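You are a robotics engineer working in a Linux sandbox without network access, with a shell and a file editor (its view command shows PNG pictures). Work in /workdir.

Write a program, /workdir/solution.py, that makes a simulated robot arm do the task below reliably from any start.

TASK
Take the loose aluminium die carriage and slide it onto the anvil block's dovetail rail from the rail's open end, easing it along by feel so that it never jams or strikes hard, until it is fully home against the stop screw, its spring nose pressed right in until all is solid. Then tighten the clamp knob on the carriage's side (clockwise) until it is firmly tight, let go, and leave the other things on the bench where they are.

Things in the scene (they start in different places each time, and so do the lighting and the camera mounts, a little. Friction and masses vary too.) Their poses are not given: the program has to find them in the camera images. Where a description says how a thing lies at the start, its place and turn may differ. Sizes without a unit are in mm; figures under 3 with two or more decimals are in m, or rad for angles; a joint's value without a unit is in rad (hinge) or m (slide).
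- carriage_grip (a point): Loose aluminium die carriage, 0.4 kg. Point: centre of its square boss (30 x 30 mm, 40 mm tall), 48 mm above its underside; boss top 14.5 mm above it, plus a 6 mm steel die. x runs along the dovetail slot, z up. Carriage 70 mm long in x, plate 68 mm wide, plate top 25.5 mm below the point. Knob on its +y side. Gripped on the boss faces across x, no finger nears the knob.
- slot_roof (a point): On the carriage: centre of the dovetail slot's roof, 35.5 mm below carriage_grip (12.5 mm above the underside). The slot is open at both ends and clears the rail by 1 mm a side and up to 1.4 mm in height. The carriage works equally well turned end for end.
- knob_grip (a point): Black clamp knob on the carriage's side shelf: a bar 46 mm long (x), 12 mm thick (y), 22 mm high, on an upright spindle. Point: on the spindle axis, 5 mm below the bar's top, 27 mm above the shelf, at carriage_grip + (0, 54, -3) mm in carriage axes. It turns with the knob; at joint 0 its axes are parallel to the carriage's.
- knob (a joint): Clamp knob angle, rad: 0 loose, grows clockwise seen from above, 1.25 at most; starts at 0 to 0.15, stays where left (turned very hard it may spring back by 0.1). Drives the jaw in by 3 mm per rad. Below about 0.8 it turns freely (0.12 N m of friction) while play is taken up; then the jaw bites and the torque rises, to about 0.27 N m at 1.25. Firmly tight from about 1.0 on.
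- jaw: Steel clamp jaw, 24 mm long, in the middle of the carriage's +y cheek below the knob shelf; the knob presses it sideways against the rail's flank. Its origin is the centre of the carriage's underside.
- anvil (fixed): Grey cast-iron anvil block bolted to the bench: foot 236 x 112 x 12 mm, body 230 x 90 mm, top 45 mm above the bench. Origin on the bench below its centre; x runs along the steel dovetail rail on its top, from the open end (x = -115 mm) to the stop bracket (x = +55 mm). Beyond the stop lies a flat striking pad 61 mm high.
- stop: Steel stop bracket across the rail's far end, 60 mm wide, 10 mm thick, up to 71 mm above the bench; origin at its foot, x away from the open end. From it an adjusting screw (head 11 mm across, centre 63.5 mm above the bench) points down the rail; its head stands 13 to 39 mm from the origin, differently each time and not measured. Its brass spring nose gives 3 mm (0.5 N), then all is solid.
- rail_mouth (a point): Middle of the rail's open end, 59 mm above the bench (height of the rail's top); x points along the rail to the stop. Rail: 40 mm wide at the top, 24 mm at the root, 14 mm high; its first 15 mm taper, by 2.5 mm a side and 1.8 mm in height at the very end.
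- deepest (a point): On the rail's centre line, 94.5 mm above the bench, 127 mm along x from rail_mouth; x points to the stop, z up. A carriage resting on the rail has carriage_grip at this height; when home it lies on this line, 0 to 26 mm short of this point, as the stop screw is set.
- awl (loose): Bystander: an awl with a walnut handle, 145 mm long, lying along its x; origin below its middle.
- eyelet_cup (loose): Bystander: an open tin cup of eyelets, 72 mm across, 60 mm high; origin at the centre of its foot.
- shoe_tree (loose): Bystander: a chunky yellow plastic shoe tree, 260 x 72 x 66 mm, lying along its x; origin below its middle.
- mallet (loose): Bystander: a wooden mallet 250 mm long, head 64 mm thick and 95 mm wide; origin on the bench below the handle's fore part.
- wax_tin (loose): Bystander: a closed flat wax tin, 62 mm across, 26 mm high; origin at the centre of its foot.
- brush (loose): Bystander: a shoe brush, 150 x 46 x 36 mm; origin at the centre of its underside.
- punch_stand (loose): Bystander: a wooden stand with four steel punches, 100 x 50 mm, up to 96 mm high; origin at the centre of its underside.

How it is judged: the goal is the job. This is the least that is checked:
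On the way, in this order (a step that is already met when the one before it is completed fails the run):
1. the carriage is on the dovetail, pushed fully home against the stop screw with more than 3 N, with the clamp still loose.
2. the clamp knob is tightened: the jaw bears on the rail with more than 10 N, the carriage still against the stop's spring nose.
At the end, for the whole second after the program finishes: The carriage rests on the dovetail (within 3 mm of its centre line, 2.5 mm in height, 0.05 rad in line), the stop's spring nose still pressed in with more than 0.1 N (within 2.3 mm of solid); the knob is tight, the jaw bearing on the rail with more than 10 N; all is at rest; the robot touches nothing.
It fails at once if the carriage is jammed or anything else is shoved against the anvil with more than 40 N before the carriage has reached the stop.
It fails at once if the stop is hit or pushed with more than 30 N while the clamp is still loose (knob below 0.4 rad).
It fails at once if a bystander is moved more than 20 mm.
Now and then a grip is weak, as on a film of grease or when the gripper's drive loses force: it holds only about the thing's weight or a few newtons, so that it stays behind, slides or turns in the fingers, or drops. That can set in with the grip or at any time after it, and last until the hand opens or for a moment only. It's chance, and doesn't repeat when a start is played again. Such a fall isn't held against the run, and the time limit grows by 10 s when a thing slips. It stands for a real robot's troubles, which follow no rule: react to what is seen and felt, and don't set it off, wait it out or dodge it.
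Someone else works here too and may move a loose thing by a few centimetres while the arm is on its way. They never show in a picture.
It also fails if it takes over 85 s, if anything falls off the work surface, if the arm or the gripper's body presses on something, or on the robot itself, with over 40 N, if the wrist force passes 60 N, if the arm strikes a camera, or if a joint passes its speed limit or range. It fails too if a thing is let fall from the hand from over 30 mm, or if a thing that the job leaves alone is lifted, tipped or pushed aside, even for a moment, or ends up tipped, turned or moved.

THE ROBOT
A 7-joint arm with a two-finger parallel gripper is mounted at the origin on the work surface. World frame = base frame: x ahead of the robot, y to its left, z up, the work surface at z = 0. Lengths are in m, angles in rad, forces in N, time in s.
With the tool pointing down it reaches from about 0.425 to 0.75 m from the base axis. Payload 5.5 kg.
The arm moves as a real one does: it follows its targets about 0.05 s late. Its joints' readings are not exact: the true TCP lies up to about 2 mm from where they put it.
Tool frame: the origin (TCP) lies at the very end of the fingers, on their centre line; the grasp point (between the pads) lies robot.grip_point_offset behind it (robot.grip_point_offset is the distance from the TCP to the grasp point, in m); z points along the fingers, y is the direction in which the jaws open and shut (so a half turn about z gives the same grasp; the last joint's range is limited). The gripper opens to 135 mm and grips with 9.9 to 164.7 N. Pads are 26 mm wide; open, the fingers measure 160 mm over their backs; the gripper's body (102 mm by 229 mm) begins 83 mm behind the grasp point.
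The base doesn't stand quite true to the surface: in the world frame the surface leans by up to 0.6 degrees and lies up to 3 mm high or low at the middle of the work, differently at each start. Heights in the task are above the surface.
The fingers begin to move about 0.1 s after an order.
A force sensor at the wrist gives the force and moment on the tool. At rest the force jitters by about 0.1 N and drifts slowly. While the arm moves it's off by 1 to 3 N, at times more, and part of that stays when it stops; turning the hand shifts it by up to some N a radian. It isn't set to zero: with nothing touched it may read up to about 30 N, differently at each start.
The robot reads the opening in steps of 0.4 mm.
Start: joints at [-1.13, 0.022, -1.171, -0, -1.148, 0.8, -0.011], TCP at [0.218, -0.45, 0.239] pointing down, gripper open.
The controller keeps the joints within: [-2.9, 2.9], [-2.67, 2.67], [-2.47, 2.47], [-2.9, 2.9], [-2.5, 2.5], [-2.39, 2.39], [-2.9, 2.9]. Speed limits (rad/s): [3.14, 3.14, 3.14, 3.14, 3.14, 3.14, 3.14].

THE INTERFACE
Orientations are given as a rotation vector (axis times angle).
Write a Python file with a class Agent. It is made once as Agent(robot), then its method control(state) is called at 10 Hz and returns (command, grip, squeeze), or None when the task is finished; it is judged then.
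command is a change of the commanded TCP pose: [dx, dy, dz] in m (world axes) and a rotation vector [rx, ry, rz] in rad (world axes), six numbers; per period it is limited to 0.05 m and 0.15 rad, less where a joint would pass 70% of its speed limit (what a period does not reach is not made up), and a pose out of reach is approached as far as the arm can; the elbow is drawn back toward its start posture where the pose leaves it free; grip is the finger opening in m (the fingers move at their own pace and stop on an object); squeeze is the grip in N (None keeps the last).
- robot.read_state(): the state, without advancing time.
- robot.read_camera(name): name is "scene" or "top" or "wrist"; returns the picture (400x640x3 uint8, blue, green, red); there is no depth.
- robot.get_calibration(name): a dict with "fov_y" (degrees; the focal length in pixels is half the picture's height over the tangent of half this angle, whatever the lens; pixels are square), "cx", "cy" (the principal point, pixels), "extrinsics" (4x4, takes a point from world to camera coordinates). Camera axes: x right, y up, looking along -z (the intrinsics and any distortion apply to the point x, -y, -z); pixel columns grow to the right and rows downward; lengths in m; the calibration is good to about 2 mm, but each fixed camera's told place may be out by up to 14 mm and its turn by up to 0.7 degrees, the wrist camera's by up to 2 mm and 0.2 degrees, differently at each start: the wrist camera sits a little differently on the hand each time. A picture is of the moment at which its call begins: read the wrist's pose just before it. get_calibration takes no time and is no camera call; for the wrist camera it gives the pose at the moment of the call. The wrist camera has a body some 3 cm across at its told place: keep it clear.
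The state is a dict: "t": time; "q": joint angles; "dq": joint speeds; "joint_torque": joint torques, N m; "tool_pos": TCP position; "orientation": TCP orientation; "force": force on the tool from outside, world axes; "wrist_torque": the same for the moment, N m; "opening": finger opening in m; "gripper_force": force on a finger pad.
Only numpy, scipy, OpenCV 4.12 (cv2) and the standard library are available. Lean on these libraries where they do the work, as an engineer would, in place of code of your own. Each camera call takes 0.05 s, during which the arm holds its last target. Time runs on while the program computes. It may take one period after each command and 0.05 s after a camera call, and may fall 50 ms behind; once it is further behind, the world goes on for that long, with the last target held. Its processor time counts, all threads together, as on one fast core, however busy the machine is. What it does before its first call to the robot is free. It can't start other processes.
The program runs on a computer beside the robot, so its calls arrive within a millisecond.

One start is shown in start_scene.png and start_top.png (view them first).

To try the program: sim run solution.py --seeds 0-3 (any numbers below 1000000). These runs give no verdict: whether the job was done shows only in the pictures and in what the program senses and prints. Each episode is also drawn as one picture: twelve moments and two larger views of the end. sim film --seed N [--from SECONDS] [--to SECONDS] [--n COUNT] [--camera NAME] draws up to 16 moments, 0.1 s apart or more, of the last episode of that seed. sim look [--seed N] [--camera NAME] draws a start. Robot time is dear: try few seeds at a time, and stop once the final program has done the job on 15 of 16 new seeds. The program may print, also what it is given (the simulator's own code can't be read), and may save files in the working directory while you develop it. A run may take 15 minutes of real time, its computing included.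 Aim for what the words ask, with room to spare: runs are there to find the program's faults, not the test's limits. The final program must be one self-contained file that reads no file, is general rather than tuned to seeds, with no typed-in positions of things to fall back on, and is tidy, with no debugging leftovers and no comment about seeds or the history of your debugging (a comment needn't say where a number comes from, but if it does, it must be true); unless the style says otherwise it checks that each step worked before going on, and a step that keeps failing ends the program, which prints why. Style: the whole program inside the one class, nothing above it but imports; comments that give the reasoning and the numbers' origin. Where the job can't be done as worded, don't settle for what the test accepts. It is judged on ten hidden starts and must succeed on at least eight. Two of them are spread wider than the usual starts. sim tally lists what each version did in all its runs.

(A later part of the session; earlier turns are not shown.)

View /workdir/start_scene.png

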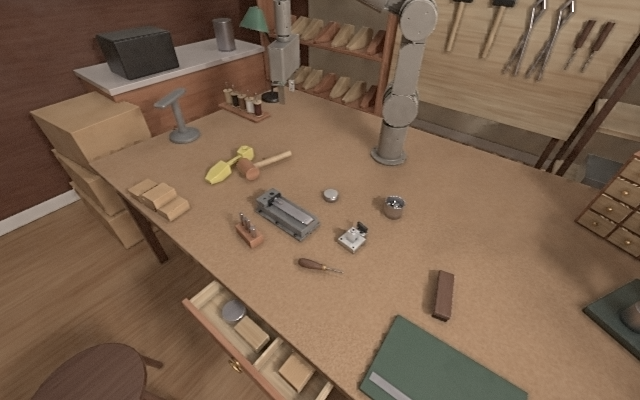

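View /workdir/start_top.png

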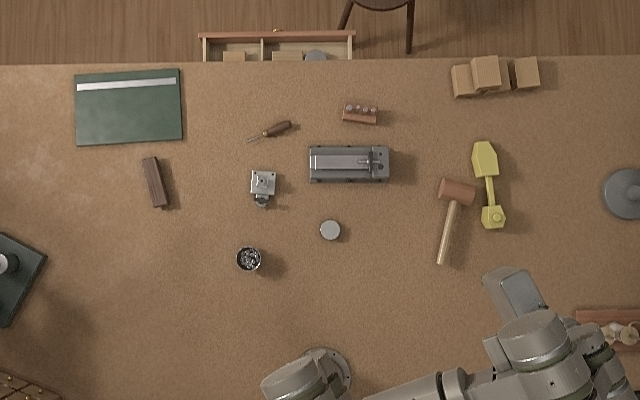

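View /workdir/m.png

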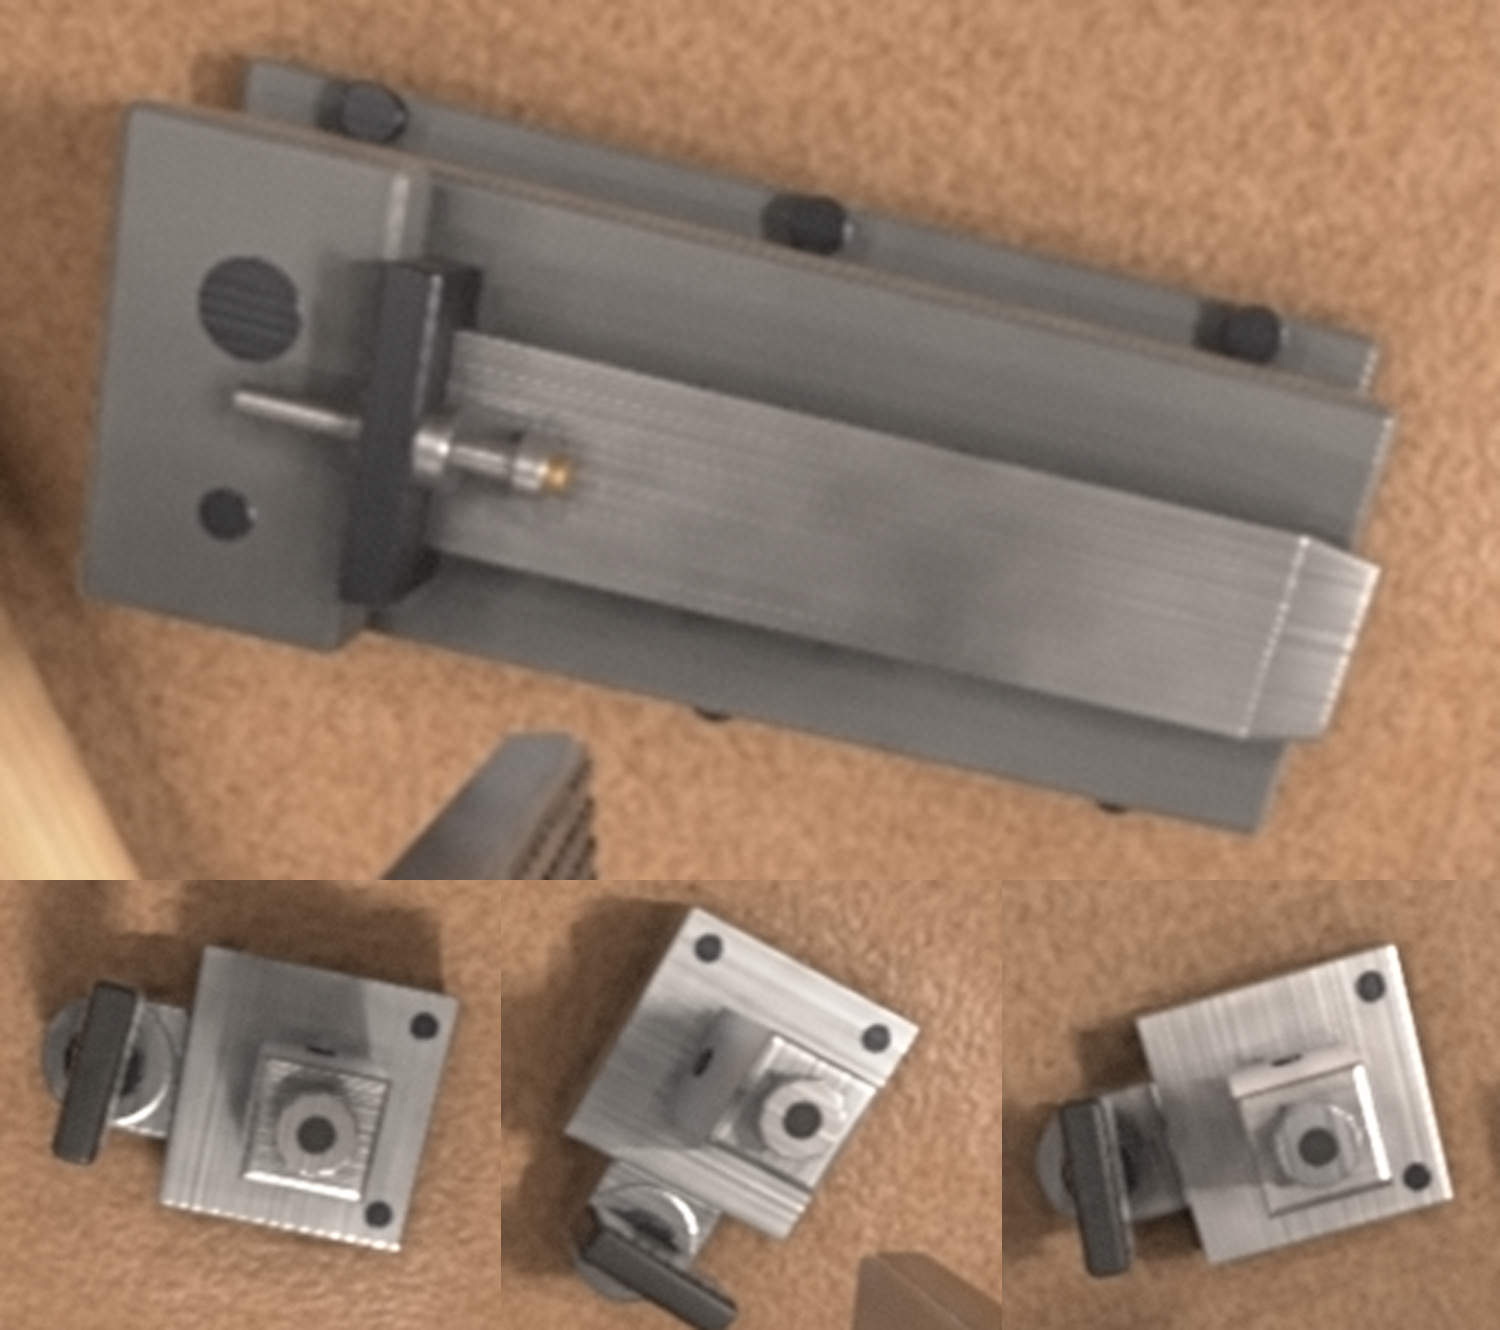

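```bash
cd /workdir; cat > head.txt <<'E'
import cv2
import numpy as np
from scipy.optimize import least_squares
from scipy.spatial.transform import Rotation


class Agent:
    """Slides the die carriage onto the anvil's dovetail and clamps it.

    The top camera says roughly where things are, the wrist camera measures them, and the
    wrist force guides every move made in contact. The job is written as generators that
    yield one command per control period. Poses are 4x4 matrices; units are m, rad, N, s.
    """

    # Shapes as boxes (x0, x1, y0, y1, z0, z1 in mm; brightness relative to the bench), lowest
    # first. Sizes are the task's; the shelf, the pad's length and the brightnesses were read
    # from pictures. The carriage's origin is the centre of its underside.
    ANVIL_BOXES = np.array([
        [-118, 118, -56, 56, 0, 12, 0.55],     # foot
        [-115, 115, -45, 45, 12, 45, 0.55],    # body
        [-115, 55, -20, 20, 55, 59, 0.9],      # rail top
        [65, 115, -45, 45, 45, 61, 0.55],      # striking pad
        [55, 65, -30, 30, 45, 71, 0.2]])       # stop bracket
    CARRIAGE_BOXES = np.array([
        [-17, 17, 34, 70, 10, 18, 0.7],        # knob shelf
        [-35, 35, -34, 34, 15, 22.5, 1.0],     # plate
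        [-23, 23, 48, 60, 28, 50, 0.25],       # knob
        [-15, 15, -15, 15, 22.5, 62.5, 0.9]])  # boss

    # Outlines that show as clean edges from above, as polylines in mm.
    ANVIL_LINES = (
        [(50, 20, 59), (-100, 20, 59), (-115, 17.5, 57.2), (-115, -17.5, 57.2),
         (-100, -20, 59), (50, -20, 59)],
        [(50, 44.5, 44.5), (-114.5, 44.5, 44.5), (-114.5, 24, 44.5)],
        [(50, -44.5, 44.5), (-114.5, -44.5, 44.5), (-114.5, -24, 44.5)],
        [(70, 44.5, 60.5), (114.5, 44.5, 60.5), (114.5, -44.5, 60.5), (70, -44.5, 60.5)])
    CARRIAGE_LINES = (
        [(19, 34, 22.5), (35, 34, 22.5), (35, -34, 22.5), (-35, -34, 22.5),
         (-35, 34, 22.5), (-19, 34, 22.5)],)

E
cat > vis.txt <<'E'
    # ------------------------------------------------------------------ geometry

    @staticmethod
    def pose(position=(0, 0, 0), rotvec=(0, 0, 0)):
        matrix = np.eye(4)
        matrix[:3, :3] = Rotation.from_rotvec(rotvec).as_matrix()
        matrix[:3, 3] = position
        return matrix

    @staticmethod
    def apply(pose, points):
        return np.asarray(points) @ pose[:3, :3].T + pose[:3, 3]

    @staticmethod
    def yaw_of(pose):
        return np.arctan2(pose[1, 0], pose[0, 0])

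    @staticmethod
    def wrap(angle):
        return (angle + np.pi) % (2 * np.pi) - np.pi

    @staticmethod
    def difference(goal, start):
        """Shift and rotation vector, in world axes, that lead from start to goal."""
        turn = Rotation.from_matrix(goal[:3, :3] @ start[:3, :3].T)
        return np.r_[goal[:3, 3] - start[:3, 3], turn.as_rotvec()]

    def displaced(self, pose, change):
        """The inverse of difference: pose shifted, and turned about its own origin."""
        result = self.pose(pose[:3, 3] + change[:3], change[3:])
        result[:3, :3] = result[:3, :3] @ pose[:3, :3]
        return result

    # ------------------------------------------------------------------ vision

    def take_view(self, camera):
        state = self.robot.read_state()
        calibration = self.robot.get_calibration(camera)
        image = self.robot.read_camera(camera).astype(np.float32)
        extrinsics = np.array(calibration["extrinsics"])
        return {"image": image, "extrinsics": extrinsics,
                "eye": np.linalg.inv(extrinsics)[:3, 3],
                "focal": image.shape[0] / 2 / np.tan(np.radians(calibration["fov_y"]) / 2),
                "centre": np.array([calibration["cx"], calibration["cy"]]),
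                "tool": self.pose(state["tool_pos"], state["orientation"]),
                "opening": state["opening"]}

    def project(self, view, points):
        local = self.apply(view["extrinsics"], points)
        return view["centre"] + view["focal"] * local[..., :2] * [-1, 1] / local[..., 2:]

    @staticmethod
    def sample(view, pixels):
        """Colours at an array of sub-pixel places."""
        grid = pixels.reshape(len(pixels), -1, 2).astype(np.float32)
        colours = cv2.remap(view["image"], grid, None, cv2.INTER_LINEAR,
                            borderMode=cv2.BORDER_REPLICATE)
        return colours.reshape(pixels.shape[:-1] + (3,))

    def hidden(self, view, points, frame, boxes):
        """Which points have one of the boxes (mm, in frame) between them and the camera."""
        inverse = np.linalg.inv(frame)
        start = self.apply(inverse, points) * 1000
        ray = self.apply(inverse, view["eye"]) * 1000 - start + 1e-9
        blocked = np.zeros(points.shape[:-1], bool)
        for box in np.asarray(boxes):
            low, high = (box[0:6:2] - start) / ray, (box[1:6:2] - start) / ray
            enter, leave = np.minimum(low, high).max(-1), np.maximum(low, high).min(-1)
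            # The ray's first 1.5 % is spared, so that a box does not hide its own edges.
            blocked |= leave > np.maximum(enter, 0.015)
        return blocked

    def behind_hand(self, view, points):
        """Which points the fingers or the gripper's body cover, with about 3 mm of margin."""
        gap = view["opening"] * 500
        return self.hidden(view, points, view["tool"], [
            [-16, 16, gap - 3, gap + 17, -95, 2], [-16, 16, -gap - 17, 3 - gap, -95, 2],
            [-26, 26, -118, 118, -95, -70], [-54, 54, -300, 300, -130, -92]])

    def search(self, view, boxes, centre, reach, cell, yaws, count=1, avoid=None):
        """Rough poses of a grey part within reach (x, y) of centre, best first.

        The picture is redrawn as a plan of the bench and matched against the part's boxes as
        this camera would see them at each yaw. Greyness tells metal from the orange bench,
        in light or shadow; brightness tells the part's ends apart.
        """
        level = boxes[1, 5] / 1000
        radius = int((np.hypot(*np.abs(boxes[:, :4]).reshape(-1, 2, 2).max(2).T).max()
                      / 1000 + 0.015) / cell)
        half = (np.asarray(reach) / cell).astype(int) + radius
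        xs, ys = (centre[i] + cell * np.arange(-half[i], half[i] + 1) for i in (0, 1))
        ground = np.stack(np.broadcast_arrays(xs[None], ys[:, None], level), -1)
        plan = cv2.GaussianBlur(self.sample(view, self.project(view, ground)), (3, 3), 0)
        blue, green, red = cv2.split(plan)
        value = plan.max(-1)
        colour = (abs(red - blue) + 3 * np.maximum(green - red, 0)) / (value + 20)
        visible = ~self.behind_hand(view, ground)
        grey = np.clip(2.2 - 3 * colour / np.percentile(colour[visible], 65), 0, 1) * visible
        if avoid is not None:
            grey *= ~self.hidden(view, ground * [1, 1, 0] - [0, 0, 0.03], avoid, self.ANVIL_BOXES)
        shade = np.minimum(value / np.median(value[visible]), 1.1)
        features = np.dstack([grey, grey * shade]).astype(np.float32)

        scores = []
        for yaw in yaws:
            frame = self.pose((centre[0], centre[1], 0), (0, 0, yaw))
            template = np.zeros((2 * radius + 1, 2 * radius + 1, 2), np.float32)
            for box in boxes:
                corners = np.stack(np.meshgrid(box[0:2], box[2:4], box[4:6]), -1).reshape(-1, 3)
                rays = self.apply(frame, corners / 1000) - view["eye"]
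                flat = view["eye"] + rays * (level - view["eye"][2]) / rays[:, 2:]
                outline = np.round(16 * ((flat[:, :2] - centre[:2]) / cell + radius))
                cv2.fillConvexPoly(template, cv2.convexHull(outline.astype(np.int32)),
                                   (1, box[6]), shift=4)
            scores.append(cv2.matchTemplate(features, template, cv2.TM_CCORR)
                          / np.sum(template ** 2))
            rim = cv2.dilate(template[..., 0], np.ones((2 * int(0.012 / cell) + 1,) * 2))
            scores[-1] = 2 * scores[-1] - cv2.matchTemplate(
                (features ** 2).sum(-1), rim, cv2.TM_CCORR) / np.sum(template ** 2)
        best, best_yaw = np.max(scores, 0), np.argmax(scores, 0)
        found = []
        for _ in range(count):
            _, score, _, (col, row) = cv2.minMaxLoc(best)
            found.append((self.pose((xs[col + radius], ys[row + radius], 0),
                                    (0, 0, yaws[best_yaw[row, col]])), score))
            cv2.circle(best, (col, row), int(0.06 / cell), -1, -1)
        return found

    def find_edges(self, view, frame, pieces, screens, span):
        """Looks across each visible piece of outline, span pixels each way, for its edge.

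        Returns the pieces' middles (part axes), the edge pixels and the edge normals.
        """
        ends = self.apply(frame, pieces)
        pixels = self.project(view, ends)
        limit = np.array(view["image"].shape[1::-1]) - 6
        covered = self.behind_hand(view, ends) | ((pixels < 6) | (pixels > limit)).any(-1)
        for screen_frame, boxes in screens:
            covered |= self.hidden(view, ends, screen_frame, boxes)
        seen = ~covered.any(1)
        if not seen.any():
            return np.zeros((0, 3)), np.zeros((0, 2)), np.zeros((0, 2)), np.zeros(0, bool)
        middle, along = pixels[seen].mean(1), pixels[seen, 1] - pixels[seen, 0]
        normal = along[:, ::-1] * [1, -1] / np.linalg.norm(along, axis=1, keepdims=True)
        offsets = np.arange(-span - 1, span + 1.01, 0.25)
        strip = (middle[:, None, None] + normal[:, None, None] * offsets[:, None, None]
                 + along[:, None, None] * np.linspace(-0.5, 0.5, 7)[:, None])
        # Averaging along the piece evens out the grain of the bench and the brushed metal.
        profile = cv2.GaussianBlur(self.sample(view, strip).mean(2), (9, 1), 2)
        slope = np.linalg.norm(profile[:, 6:-2] - profile[:, 2:-6], axis=-1)
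        offsets = offsets[4:-4]
        peak = np.zeros_like(slope)
        is_peak = (slope[:, 1:-1] >= slope[:, :-2]) & (slope[:, 1:-1] > slope[:, 2:])
        peak[:, 1:-1] = slope[:, 1:-1] * is_peak
        choice = np.argmax(peak * np.exp(-(offsets / span) ** 2), 1)
        clear = peak[np.arange(len(peak)), choice] > 6
        return pieces[seen].mean(1), middle + normal * offsets[choice, None], normal, clear

    def fit(self, views, guess, lines, boxes, slack, spans=(7, 4, 2.5, 2.5), screens=()):
        """Refines a pose until the part's outline lies on the edges in the views.

        slack is how far the guess may be out (shift and turn, world axes). Returns the pose
        and the share of the visible outline that found an edge within a pixel.
        """
        pieces = []
        for line in lines:
            for start, end in zip(np.array(line[:-1]), np.array(line[1:])):
                length = np.linalg.norm(end - start)
                # Pieces about 6 mm long, which keep 1.5 mm clear of the corners.
                marks = np.linspace(1.5, length - 1.5, max(int(length / 6), 1) + 1) / length
                points = (start + marks[:, None] * (end - start)) / 1000
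                pieces += zip(points[:-1], points[1:])
        pieces = np.array(pieces)

        def misses(change, edges):
            frame = self.displaced(guess, change)
            return np.concatenate([
                ((self.project(view, self.apply(frame, points)) - pixels) * normal).sum(1)[clear]
                for view, (points, pixels, normal, clear) in zip(views, edges)])

        def residuals(change, edges):
            # A Cauchy loss of 0.4 pixel on the edges only, so that stray ones count little.
            miss = misses(change, edges) / 0.4
            return np.r_[np.sign(miss) * np.sqrt(np.log1p(miss ** 2)), change / slack]

        change = np.zeros(6)
        for span in spans:
            frame = self.displaced(guess, change)
            edges = [self.find_edges(view, frame, pieces, [(frame, boxes), *screens], span)
                     for view in views]
            change = least_squares(residuals, change, x_scale=[0.001] * 3 + [0.01] * 3,
                                   args=(edges,), max_nfev=20, ftol=1e-4).x
        visible = sum(len(edge[0]) for edge in edges)
        share = np.sum(abs(misses(change, edges)) < 1) / max(visible, 12)
        return self.displaced(guess, change), share

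E
cat head.txt vis.txt > v.py
cat > tv.py <<'E'
import numpy as np,cv2,pickle,glob,time
from v import Agent
from scipy.spatial.transform import Rotation as R
np.set_printoptions(precision=2,suppress=True,linewidth=150); cv2.setNumThreads(1)
class Rb:
    def read_state(s):return s.d[3]
    def get_calibration(s,n):return s.d[2]
    def read_camera(s,n):return s.d[1]
a=Agent.__new__(Agent);a.robot=Rb()
def V(d): a.robot.d=d; return a.take_view('')
def P(T): return np.r_[T[:3,3]*1e3,T[:2,2]*1e3,a.yaw_of(T)*1e3]
def draw(v,T,L,k=3):
    im=cv2.resize(v['image'],None,fx=k,fy=k,interpolation=cv2.INTER_CUBIC).clip(0,255).astype(np.uint8)
    for l in L:
        p=(a.project(v,a.apply(T,np.array(l)/1e3))+.5)*k-.5
        cv2.polylines(im,[np.round(p*16).astype(np.int32)],False,(0,255,0),1,cv2.LINE_AA,4)
    return im
if __name__=='__main__':
  for f in sorted(glob.glob('d/p1*')):
    D=[V(d) for d in pickle.load(open(f,'rb'))]
    t=time.time()
    Y=np.radians(np.arange(0,360,6))
    (A,s),=a.search(D[1],a.ANVIL_BOXES,np.array([.55,0]),(.25,.55),.004,Y);print('top A',P(A),s,time.time()-t)
    C=a.search(D[1],a.CARRIAGE_BOXES,np.array([.55,0]),(.25,.6),.004,Y[::2],3,A)
    for c,s in C:print('top C',P(c),s,time.time()-t)
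    for vs,B,L,G,Ys in ((D[2:6],a.ANVIL_BOXES,a.ANVIL_LINES,A,a.yaw_of(A)+np.radians(np.r_[-8:9:2,172:189:2])),(D[6:],a.CARRIAGE_BOXES,a.CARRIAGE_LINES,C[0][0],Y)):
        for v in vs:
            t=time.time()
            (T,s),=a.search(v,B,G[:3,3],(.06,.06),.002,Ys);t1=time.time()
            T2,q=a.fit([v],T,L,B,np.array([.01,.01,.005,.006,.006,.1]));print(P(T),round(s,2),P(T2),round(q,2),round(t1-t,2),round(time.time()-t1,2))
        T2,q=a.fit(vs[:3],T,L,B,np.array([.01,.01,.005,.006,.006,.1]));print('all',P(T2),q)
        cv2.imwrite('m%d.png'%len(B),draw(vs[1],T2,L))
E
python3 tv.py
```

```text
top A [  514.    -204.       0.       0.       0.   -1780.24] 0.896486222743988 0.3311150074005127
top C [  590.    244.      0.      0.      0.  -2094.4] 0.8631751537322998 0.512155294418335
top C [ 754.    600.      0.      0.      0.   3141.59] 0.6353484988212585 0.5123999118804932
top C [758. 540.   0.   0.   0.   0.] 0.5405672192573547 0.5124666690826416
[  490.    -208.       0.       0.      -0.   -1710.42] 0.76 [  491.19  -205.64    -2.19    -1.24     4.5  -1726.67] 0.28 0.09 0.03
[  490.    -210.       0.       0.      -0.   -1675.52] 0.74 [  489.42  -210.76    -4.31     1.62    -0.76 -1677.57] 0.17 0.09 0.02
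[  490.    -210.       0.       0.      -0.   -1675.52] 0.73 [  490.1   -209.15     0.66    -3.63     1.86 -1691.91] 0.28 0.09 0.02
[  486.    -264.       0.       0.      -0.   -1850.05] 0.72 [  486.15  -263.99     4.99    11.58    -2.87 -1811.86] 0.58 0.09 0.02
all [  485.76  -266.62    -3.44     0.19     4.95 -1832.6 ] 0.39296187683284456
[ 592.   228.     0.     0.     0.  -523.6] 0.67 [ 593.75  227.63  -11.17    0.45   -0.1  -470.08] 0.93 0.16 0.01
[ 592.    228.      0.      0.      0.   2617.99] 0.66 [ 593.28  229.29   -1.05    0.16   -1.69 2625.82] 0.75 0.16 0.01
[ 592.    228.      0.      0.      0.   2617.99] 0.67 [ 592.52  229.28   -1.04   -0.23    0.01 2621.05] 0.7 0.16 0.02
[  592.     228.       0.       0.       0.   -1989.68] 0.88 [  592.89   229.91    -0.97    -2.47    -1.09 -2042.03] 0.93 0.17 0.01
all [  592.57   229.16    -0.18     0.49    -5.58 -2044.38] 1.0
top A [  626.    -212.       0.       0.       0.   -1884.96] 0.9160813689231873 0.30516743659973145
top C [  554.     408.       0.       0.       0.   -2932.15] 0.8782769441604614 0.48444080352783203
top C [338.   192.     0.     0.     0.   837.76] 0.5614020824432373 0.48463892936706543
top C [442.   -36.     0.     0.     0.   837.76] 0.4310859739780426 0.48472094535827637
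[  608.    -216.       0.       0.      -0.   -1745.33] 0.69 [  609.33  -213.65    -3.24    -0.82     1.2  -1723.43] 0.23 0.09 0.02
[  606.    -216.       0.       0.      -0.   -1745.33] 0.67 [  606.58  -214.      -4.72    -1.65     0.26 -1747.16] 0.2 0.09 0.02
[  604.    -220.       0.       0.      -0.   -1745.33] 0.64 [  602.69  -218.93    -2.68     1.65    -6.88 -1727.65] 0.26 0.09 0.03
[ 620.   -230.      0.      0.      0.   1291.54] 0.58 [ 620.22 -229.98    0.76    3.16   -0.75 1294.06] 0.6 0.09 0.02
all [ 618.47 -232.52    4.2     5.71    3.25 1281.14] 0.4305555555555556
[  540.     402.       0.       0.       0.   -2827.43] 0.87 [  539.78   402.11     1.4      0.65     0.2  -2859.73] 0.93 0.16 0.01
[  540.     402.       0.       0.       0.   -2827.43] 0.87 [  539.83   402.37     0.96     1.19     0.52 -2860.36] 0.93 0.16 0.01
[  540.     404.       0.       0.       0.   -2827.43] 0.87 [  539.14   402.46     1.9      4.51    -0.27 -2856.26] 1.0 0.16 0.01
[  540.     402.       0.       0.       0.   -2827.43] 0.79 [  540.04   402.84     0.69     0.98    -1.18 -2858.26] 0.91 0.16 0.01
all [  539.37   401.99     2.79     7.08    -1.03 -2857.13] 0.9529411764705882
top A [  634.    -116.       0.       0.       0.   -1361.36] 0.8805980682373047 0.30651235580444336
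top C [  574.     276.       0.       0.       0.   -1675.52] 0.8465299010276794 0.4880831241607666
top C [362.   216.     0.     0.     0.   837.76] 0.5003000497817993 0.48828601837158203
top C [ 402.     32.      0.      0.      0.   2303.83] 0.4114796221256256 0.48834800720214844
[  628.    -144.       0.       0.      -0.   -1500.98] 0.57 [  628.62  -144.17    -0.56     0.46    -1.03 -1492.38] 0.25 0.09 0.02
[  626.    -144.       0.       0.      -0.   -1500.98] 0.53 [  626.68  -143.74     0.74    -2.18    -0.69 -1500.48] 0.23 0.09 0.02
[  626.    -146.       0.       0.      -0.   -1500.98] 0.57 [  628.07  -145.49     0.88    -4.17    -1.71 -1472.85] 0.2 0.09 0.02
[  658.    -176.       0.       0.      -0.   -1291.54] 0.65 [  659.18  -175.78    -4.08     5.89     4.6  -1316.04] 0.53 0.09 0.02
all [  653.93  -152.25    -8.87   -22.74    -1.38 -1297.44] 0.8160377358490566
[ 580.   250.     0.     0.     0.  1570.8] 0.6 [ 583.3   251.28   -7.92   -0.41    0.02 1489.34] 1.0 0.16 0.01
[ 578.    252.      0.      0.      0.   1466.08] 0.57 [ 583.15  251.29   -6.99   -0.43    0.12 1487.59] 1.0 0.16 0.01
[ 580.    252.      0.      0.      0.   3036.87] 0.56 [ 582.56  250.18    1.22    0.02   -0.18 3056.45] 1.0 0.16 0.01
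[  584.     252.       0.       0.       0.   -1675.52] 0.87 [  584.4    253.64    -6.6      0.38     1.56 -1656.42] 0.89 0.16 0.01
all [  582.6    251.43    -4.36     0.45     4.07 -1657.4 ] 0.975
```

```bash
cd /workdir; python3 - <<'E'
s=open('vis.txt').read()
s=s.replace("[-26, 26, -118, 118, -95, -70], [-54, 54, -300, 300, -130, -92]])","[-300, 30, -300, 300, -96, -94]])")
s=s.replace("[-16, 16, gap - 3, gap + 17, -95, 2], [-16, 16, -gap - 17, 3 - gap, -95, 2]","[-16, 16, gap - 3, gap + 16, -95, 2], [-16, 16, -gap - 16, 3 - gap, -95, 2]")
open('vis.txt','w').write(s)
E
cat head.txt vis.txt > v.py; python3 tv.py; python3 -c "
import cv2,numpy as np
cv2.imwrite('m.png',np.vstack([cv2.imread('m5.png')[200:950,200:1400],cv2.imread('m4.png')[350:850,400:1600]]))"
```

View /workdir/m.png

```text
top A [  514.    -204.       0.       0.       0.   -1780.24] 0.896315336227417 0.37542009353637695
top C [  590.    244.      0.      0.      0.  -2094.4] 0.8625261783599854 0.5671141147613525
top C [ 754.    600.      0.      0.      0.   3141.59] 0.6345601081848145 0.5673739910125732
top C [758. 540.   0.   0.   0.   0.] 0.5391451120376587 0.5674467086791992
[  500.    -210.       0.       0.      -0.   -1815.14] 0.92 [  503.41  -208.54    -9.01   -24.18     2.08 -1807.69] 0.91 0.09 0.02
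[  500.    -210.       0.       0.      -0.   -1815.14] 0.9 [  501.4   -208.02    -5.94     5.43    -6.14 -1810.64] 0.73 0.09 0.03
[  498.    -212.       0.       0.      -0.   -1815.14] 0.89 [  500.14  -209.57    -4.31     1.13   -13.74 -1807.97] 0.8 0.09 0.02
[  496.    -230.       0.       0.      -0.   -1815.14] 0.85 [  497.06  -223.82    -3.05    -1.74    -2.43 -1809.23] 0.79 0.09 0.02
all [  495.34  -227.09    -3.11     9.3    -13.17 -1810.45] 0.586046511627907
[  592.     228.       0.       0.       0.   -1989.68] 0.89 [  592.27   229.14     0.83     1.12    -1.56 -2044.44] 1.0 0.18 0.01
[  592.    230.      0.      0.      0.  -2094.4] 0.88 [  592.71   229.01    -0.03     1.49    -2.63 -2044.96] 0.95 0.18 0.01
[  592.     230.       0.       0.       0.   -1989.68] 0.88 [  592.48   229.3     -0.89     0.04    -3.64 -2044.8 ] 0.93 0.17 0.01
[  592.    230.      0.      0.      0.  -2094.4] 0.9 [  593.06   229.76     0.11    -1.14    -2.26 -2045.85] 0.95 0.18 0.01
all [  592.52   229.25    -0.45     2.94    -7.23 -2043.07] 0.9807692307692307
top A [  626.    -212.       0.       0.       0.   -1884.96] 0.9162684082984924 0.3508110046386719
top C [  554.     408.       0.       0.       0.   -2932.15] 0.8779747486114502 0.5579037666320801
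top C [338.   192.     0.     0.     0.   837.76] 0.5594223141670227 0.5581197738647461
top C [442.   -36.     0.     0.     0.   837.76] 0.4304010272026062 0.5581974983215332
[  624.    -216.       0.       0.      -0.   -1850.05] 0.95 [  624.51  -214.2     -1.96     8.68    -7.66 -1850.12] 0.95 0.1 0.02
[  624.    -216.       0.       0.      -0.   -1850.05] 0.94 [  624.7   -214.39    -0.56     7.47   -22.16 -1845.66] 0.9 0.1 0.02
[  624.    -216.       0.       0.      -0.   -1850.05] 0.87 [  623.12  -214.13     0.72    18.86     9.48 -1853.55] 0.92 0.09 0.02
[  622.    -224.       0.       0.      -0.   -1850.05] 0.82 [  620.16  -223.57    -2.64    29.86    -5.21 -1850.6 ] 0.92 0.09 0.02
all [  620.67  -220.02     3.      20.77   -26.61 -1852.44] 0.6262135922330098
[  540.     402.       0.       0.       0.   -2827.43] 0.92 [  539.72   402.03     1.62     1.4      0.68 -2863.02] 0.92 0.17 0.01
[  540.     402.       0.       0.       0.   -2827.43] 0.92 [  539.81   402.31     1.11     1.5      0.62 -2860.49] 0.89 0.17 0.01
[  540.     404.       0.       0.       0.   -2827.43] 0.92 [  539.08   402.4      1.94     7.06    -1.84 -2856.75] 1.0 0.17 0.01
[  540.     404.       0.       0.       0.   -2827.43] 0.93 [  539.76   403.84     0.62     0.75    -2.86 -2858.  ] 0.89 0.17 0.01
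all [  539.29   402.07     2.48    10.66    -3.7  -2858.2 ] 0.9279279279279279
top A [  634.    -116.       0.       0.       0.   -1361.36] 0.880492091178894 0.3241109848022461
top C [  574.     276.       0.       0.       0.   -1675.52] 0.8456646800041199 0.5229060649871826
top C [362.   216.     0.     0.     0.   837.76] 0.4991477429866791 0.5231235027313232
top C [ 402.     32.      0.      0.      0.   2303.83] 0.4113473892211914 0.5231842994689941
[  646.    -140.       0.       0.      -0.   -1291.54] 0.87 [  647.79  -140.03    -4.35     8.11    -3.54 -1289.41] 0.84 0.09 0.03
[  646.    -140.       0.       0.      -0.   -1291.54] 0.84 [  647.5   -140.11    -3.06     3.61     3.33 -1298.32] 0.67 0.09 0.02
[  646.    -142.       0.       0.      -0.   -1291.54] 0.89 [  647.03  -139.64    -4.15    16.37    -9.35 -1285.41] 0.79 0.09 0.02
[  650.    -144.       0.       0.      -0.   -1291.54] 0.88 [  648.98  -137.77    -1.3      5.76     3.3  -1293.31] 0.66 0.09 0.02
all [  648.87  -138.73    -8.08     3.42    -0.72 -1295.61] 0.7803617571059431
[  582.     252.       0.       0.       0.   -1675.52] 0.89 [  583.23   251.32    -7.16    -1.9      0.25 -1650.32] 0.95 0.17 0.01
[  582.     252.       0.       0.       0.   -1675.52] 0.89 [  583.09   251.35    -6.71    -2.02     0.2  -1652.89] 0.95 0.16 0.01
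[  582.     252.       0.       0.       0.   -1675.52] 0.86 [  582.55   252.65    -6.98    -1.16     3.45 -1655.51] 0.89 0.17 0.01
[  584.     252.       0.       0.       0.   -1675.52] 0.87 [  584.4    253.64    -6.6      0.38     1.56 -1656.42] 0.89 0.17 0.01
all [  582.76   251.38    -4.08    -2.63     6.72 -1655.89] 0.972972972972973
```

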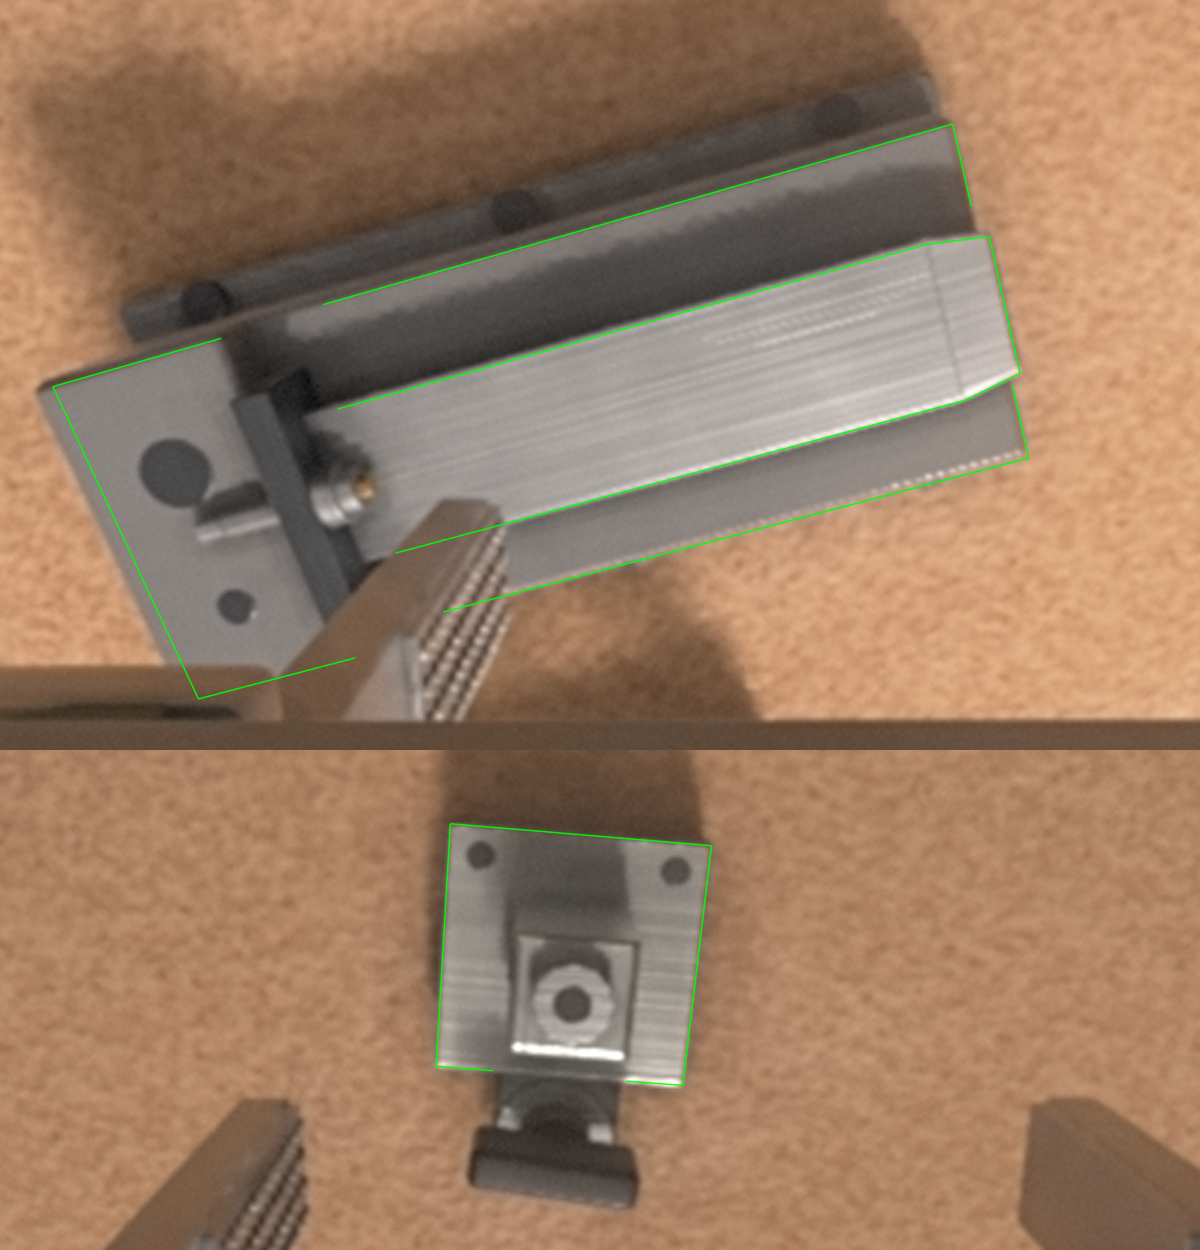

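```bash
cd /workdir; cat > td.py <<'E'
from tv import *
from scipy.optimize import least_squares
out=[]
for f in sorted(glob.glob('d/p1*')):
    D=[V(d) for d in pickle.load(open(f,'rb'))]
    print(D[2]['focal'],D[2]['centre'])
    for i,j in ((3,4),(2,3),(3,5),(7,8),(7,9)):
        c=(D[i]['eye']+D[j]['eye'])/2
        xs=c[0]+np.arange(-250,300)*.001;ys=c[1]+np.arange(-300,300)*.001
        G=np.stack(np.broadcast_arrays(xs[None],ys[:,None],0.),-1)
        I=[a.sample(D[k],a.project(D[k],G)).mean(-1) for k in (i,j)]
        I=[np.clip(128+6*(x-cv2.GaussianBlur(x,(0,0),5)),0,255).astype(np.uint8) for x in I]
        p=np.stack(np.meshgrid(np.arange(20,530,12),np.arange(20,580,12)),-1).reshape(-1,2).astype(np.float32)
        q,ok,err=cv2.calcOpticalFlowPyrLK(I[0],I[1],p,None,winSize=(25,25),maxLevel=2)
        W=lambda p:np.c_[xs[0]+p[:,0]*.001,ys[0]+p[:,1]*.001,np.zeros(len(p))]
        u,w=a.project(D[i],W(p)),a.project(D[j],W(q))
        m=(ok[:,0]>0)&(err[:,0]<16)
        for x in (u,w): m&=(x[:,0]>15)&(x[:,0]<625)&(x[:,1]>15)&(x[:,1]<270)
        u,w=u[m],w[m]
        def und(v,u,k):
            n=(u-v['centre'])/v['focal'];return n*(1+k*(n**2).sum(1,keepdims=True))
        def bp(v,u,x):
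            n=und(v,u,x[0]);d=np.c_[n[:,0],-n[:,1],-np.ones(len(n))]@v['extrinsics'][:3,:3]
            N=np.array([x[2],x[3],1]);t=((np.r_[c[:2],x[1]]-v['eye'])@N)/(d@N);return v['eye']+d*t[:,None]
        def res(x):
            A=bp(D[i],u,x);B=bp(D[j],w,x);return (((A-B)[:,:2]+x[4:6]+x[6]*(A-c)[:,1::-1]*[-1,1])*1e3).ravel()
        r=least_squares(lambda x:np.r_[res(x),x[4:6]*300],np.zeros(7),loss='cauchy',f_scale=.2,x_scale=1e-3)
        print(i,j,len(u),r.x*1e3,np.median(abs(r.fun)))
E
python3 td.py
```

```text
366.9649998833427 [319.04 201.62]
3 4 168 [ 0.11 -2.17  1.02 -9.18 -0.45 -0.24 -0.08] 0.034941683824955855
2 3 458 [-0.48 -2.93 -2.47 -8.27  0.37 -0.25  0.05] 0.04636507256181108
3 5 57 [-25.31  -0.15  -1.33  -7.     0.31   0.11  -0.18] 0.034542206608597456
7 8 435 [ 0.24  0.97  0.59 -8.2  -0.34 -0.27  0.05] 0.024302701757360497
7 9 185 [-7.25  7.77  2.63 -4.79  1.54  0.01  0.34] 0.030534261013884387
366.9649998833427 [319.04 201.62]
3 4 261 [-0.32  1.86  1.49  1.24 -0.7  -0.17 -0.29] 0.040141672982586335
2 3 567 [ 1.12  2.55  1.18 -0.96  0.5   0.21  0.09] 0.04464051792202261
3 5 57 [-67.95   4.04  -4.5   -1.39   0.86   0.23   0.36] 0.031947756468907636
7 8 412 [ 0.62  4.18  1.76  3.04 -0.54  0.1  -0.02] 0.04153230265958883
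7 9 186 [ -3.71 311.03  -3.47  -2.21  61.92 -34.     0.11] 0.0006485264945246473
366.9649998833427 [319.04 201.62]
3 4 288 [ -0.32 102.87   8.62   8.95  -0.53 -42.7   -0.36] 0.04882832918084708
2 3 575 [ 0.77 -0.19 10.13  3.48  0.44 -0.02  0.16] 0.03079743489991542
3 5 112 [ -725.93   314.19  -120.57   -88.94     0.    -130.03 -1471.62] 3.2849367496978754e-06
7 8 475 [-0.52 -0.14  9.71  4.41 -0.53 -0.1  -0.03] 0.020844072110906157
7 9 212 [-3.12 16.5  10.18  2.16  5.65 -0.12  0.15] 0.021311672267536212
```

```bash
cd /workdir; cat >> vis.txt <<'E'
    def bench_under(self, first, second, place):
        """The bench's height and lean at place, as a pose, by stereo on its grain.

        Returns None if too little of the grain could be matched between the two views.
        """
        cells = np.stack(np.meshgrid(np.arange(440), np.arange(440)), -1).astype(np.float32)

        def on_ground(grid):
            return np.insert(place[:2] + (grid - 220) / 1000, 2, 0, axis=-1)

        start = cells[20:-20:12, 20:-20:12].reshape(-1, 2)
        grains, usable = [], np.ones(len(start), bool)
        for view in (first, second):
            plan = self.sample(view, self.project(view, on_ground(cells))).mean(-1)
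            grain = 128 + 6 * (plan - cv2.GaussianBlur(plan, (0, 0), 5))
            grains.append(np.clip(grain, 0, 255).astype(np.uint8))
            pixels = self.project(view, on_ground(start))
            usable &= ((pixels > 20) & (pixels < [620, 260])).all(1)   # the hand is below that
            usable &= ~self.behind_hand(view, on_ground(start))
        end, tracked, error = cv2.calcOpticalFlowPyrLK(*grains, start, None, winSize=(25, 25),
                                                       maxLevel=2)
        usable &= (tracked[:, 0] > 0) & (error[:, 0] < 16)
        if usable.sum() < 40:
            return None
        # Each plan is the picture of a camera at the same eye that looks straight down.
        cameras = [np.array([[-z, 0, x, 0], [0, -z, y, 0], [0, 0, 1, -z]])
                   for x, y, z in (first["eye"], second["eye"])]
        points = cv2.triangulatePoints(
            *cameras, *(on_ground(grid[usable])[:, :2].T for grid in (start, end)))
        points = (points[:3] / points[3]).T
        design = np.c_[points[:, :2] - place[:2], np.ones(len(points))]
        plane = least_squares(lambda p: design @ p - points[:, 2], [0, 0, np.median(points[:, 2])],
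                              loss="cauchy", f_scale=0.0004, gtol=1e-12)
        if np.sum(abs(plane.fun) < 0.001) < 40:
            return None
        slope_x, slope_y, height = plane.x
        return self.pose((place[0], place[1], height), (slope_y, -slope_x, 0))

E
cat head.txt vis.txt > v.py
cat > td.py <<'E'
from tv import *
out=[]
for f in sorted(glob.glob('d/p1*')):
    D=[V(d) for d in pickle.load(open(f,'rb'))]
    Y=np.radians(np.arange(0,360,6))
    (A,s),=a.search(D[1],a.ANVIL_BOXES,np.array([.55,0]),(.25,.55),.004,Y)
    (T,s),=a.search(D[2],a.ANVIL_BOXES,A[:3,3],(.06,.06),.002,a.yaw_of(A)+np.radians(np.r_[-8:9:2]))
    t=time.time();B=a.bench_under(D[3],D[4],T[:3,3]);print('bench',P(B),time.time()-t)
    T=B@a.pose(rotvec=(0,0,a.yaw_of(T)))
    for v in D[2:6]:
        T2,q=a.fit([v],T,a.ANVIL_LINES[:1],a.ANVIL_BOXES,np.array([.01,.01,1e-5,1e-5,1e-5,.1]));print(P(T2),q)
    T2,q=a.fit(D[3:5],T,a.ANVIL_LINES[:1],a.ANVIL_BOXES,np.array([.01,.01,1e-2,1e-5,1e-5,.1]));print('freez',P(T2),q)
    T2,q=a.fit(D[3:5],T,a.ANVIL_LINES[:1],a.ANVIL_BOXES,np.array([.01,.01,1e-5,1e-5,1e-5,.1]))
    out.append(draw(D[3],T2,a.ANVIL_LINES)[150:850,200:1400])
    C=a.search(D[1],a.CARRIAGE_BOXES,np.array([.55,0]),(.25,.6),.004,Y[::2],3,A)
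    print('cbench',P(a.bench_under(D[7],D[8],C[0][0][:3,3])))
cv2.imwrite('m.png',np.vstack(out[:2]))
E
python3 td.py
```

View /workdir/m.png

```text
bench [ 500.   -210.     -2.52    1.14   -9.3     0.01] 0.054657936096191406
[  500.37  -208.3     -2.52     1.2     -9.29 -1808.27] 0.9830508474576272
[  500.72  -208.59    -2.52     1.18    -9.3  -1810.47] 0.9830508474576272
[  500.29  -208.64    -2.52     1.2     -9.29 -1808.76] 0.9830508474576272
[  501.33  -205.44    -2.52     1.19    -9.3  -1809.2 ] 1.0
freez [  500.61  -208.4     -2.86     1.2     -9.29 -1808.13] 0.9745762711864406
cbench [590.   244.     0.46   0.26  -8.12   0.  ]
bench [ 624.   -216.      1.33    2.34    1.16   -0.  ] 0.04922294616699219
[  624.04  -215.76     1.33     2.34     1.16 -1851.34] 1.0
[  624.6   -215.69     1.33     2.34     1.16 -1850.86] 1.0
[  623.68  -215.5      1.33     2.34     1.16 -1851.27] 0.96
[  624.19  -216.78     1.33     2.34     1.16 -1851.44] 1.0
freez [  623.35  -216.56     3.59     2.34     1.16 -1851.91] 0.8899082568807339
cbench [554.   408.     4.09   2.41   3.77  -0.  ]
bench [ 646.   -140.     -1.18    9.87    3.5    -0.02] 0.04944038391113281
[  646.79  -141.45    -1.18     9.89     3.45 -1295.63] 1.0
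[  647.07  -141.3     -1.18     9.89     3.44 -1296.62] 1.0
[  645.99  -140.      -1.18     9.88     3.47 -1293.63] 1.0
[  648.9   -138.16    -1.18     9.88     3.48 -1293.34] 1.0
freez [  646.52  -138.51    -3.29     9.89     3.45 -1296.06] 0.9459459459459459
cbench [574.   276.    -1.27   9.72   3.97  -0.02]
```

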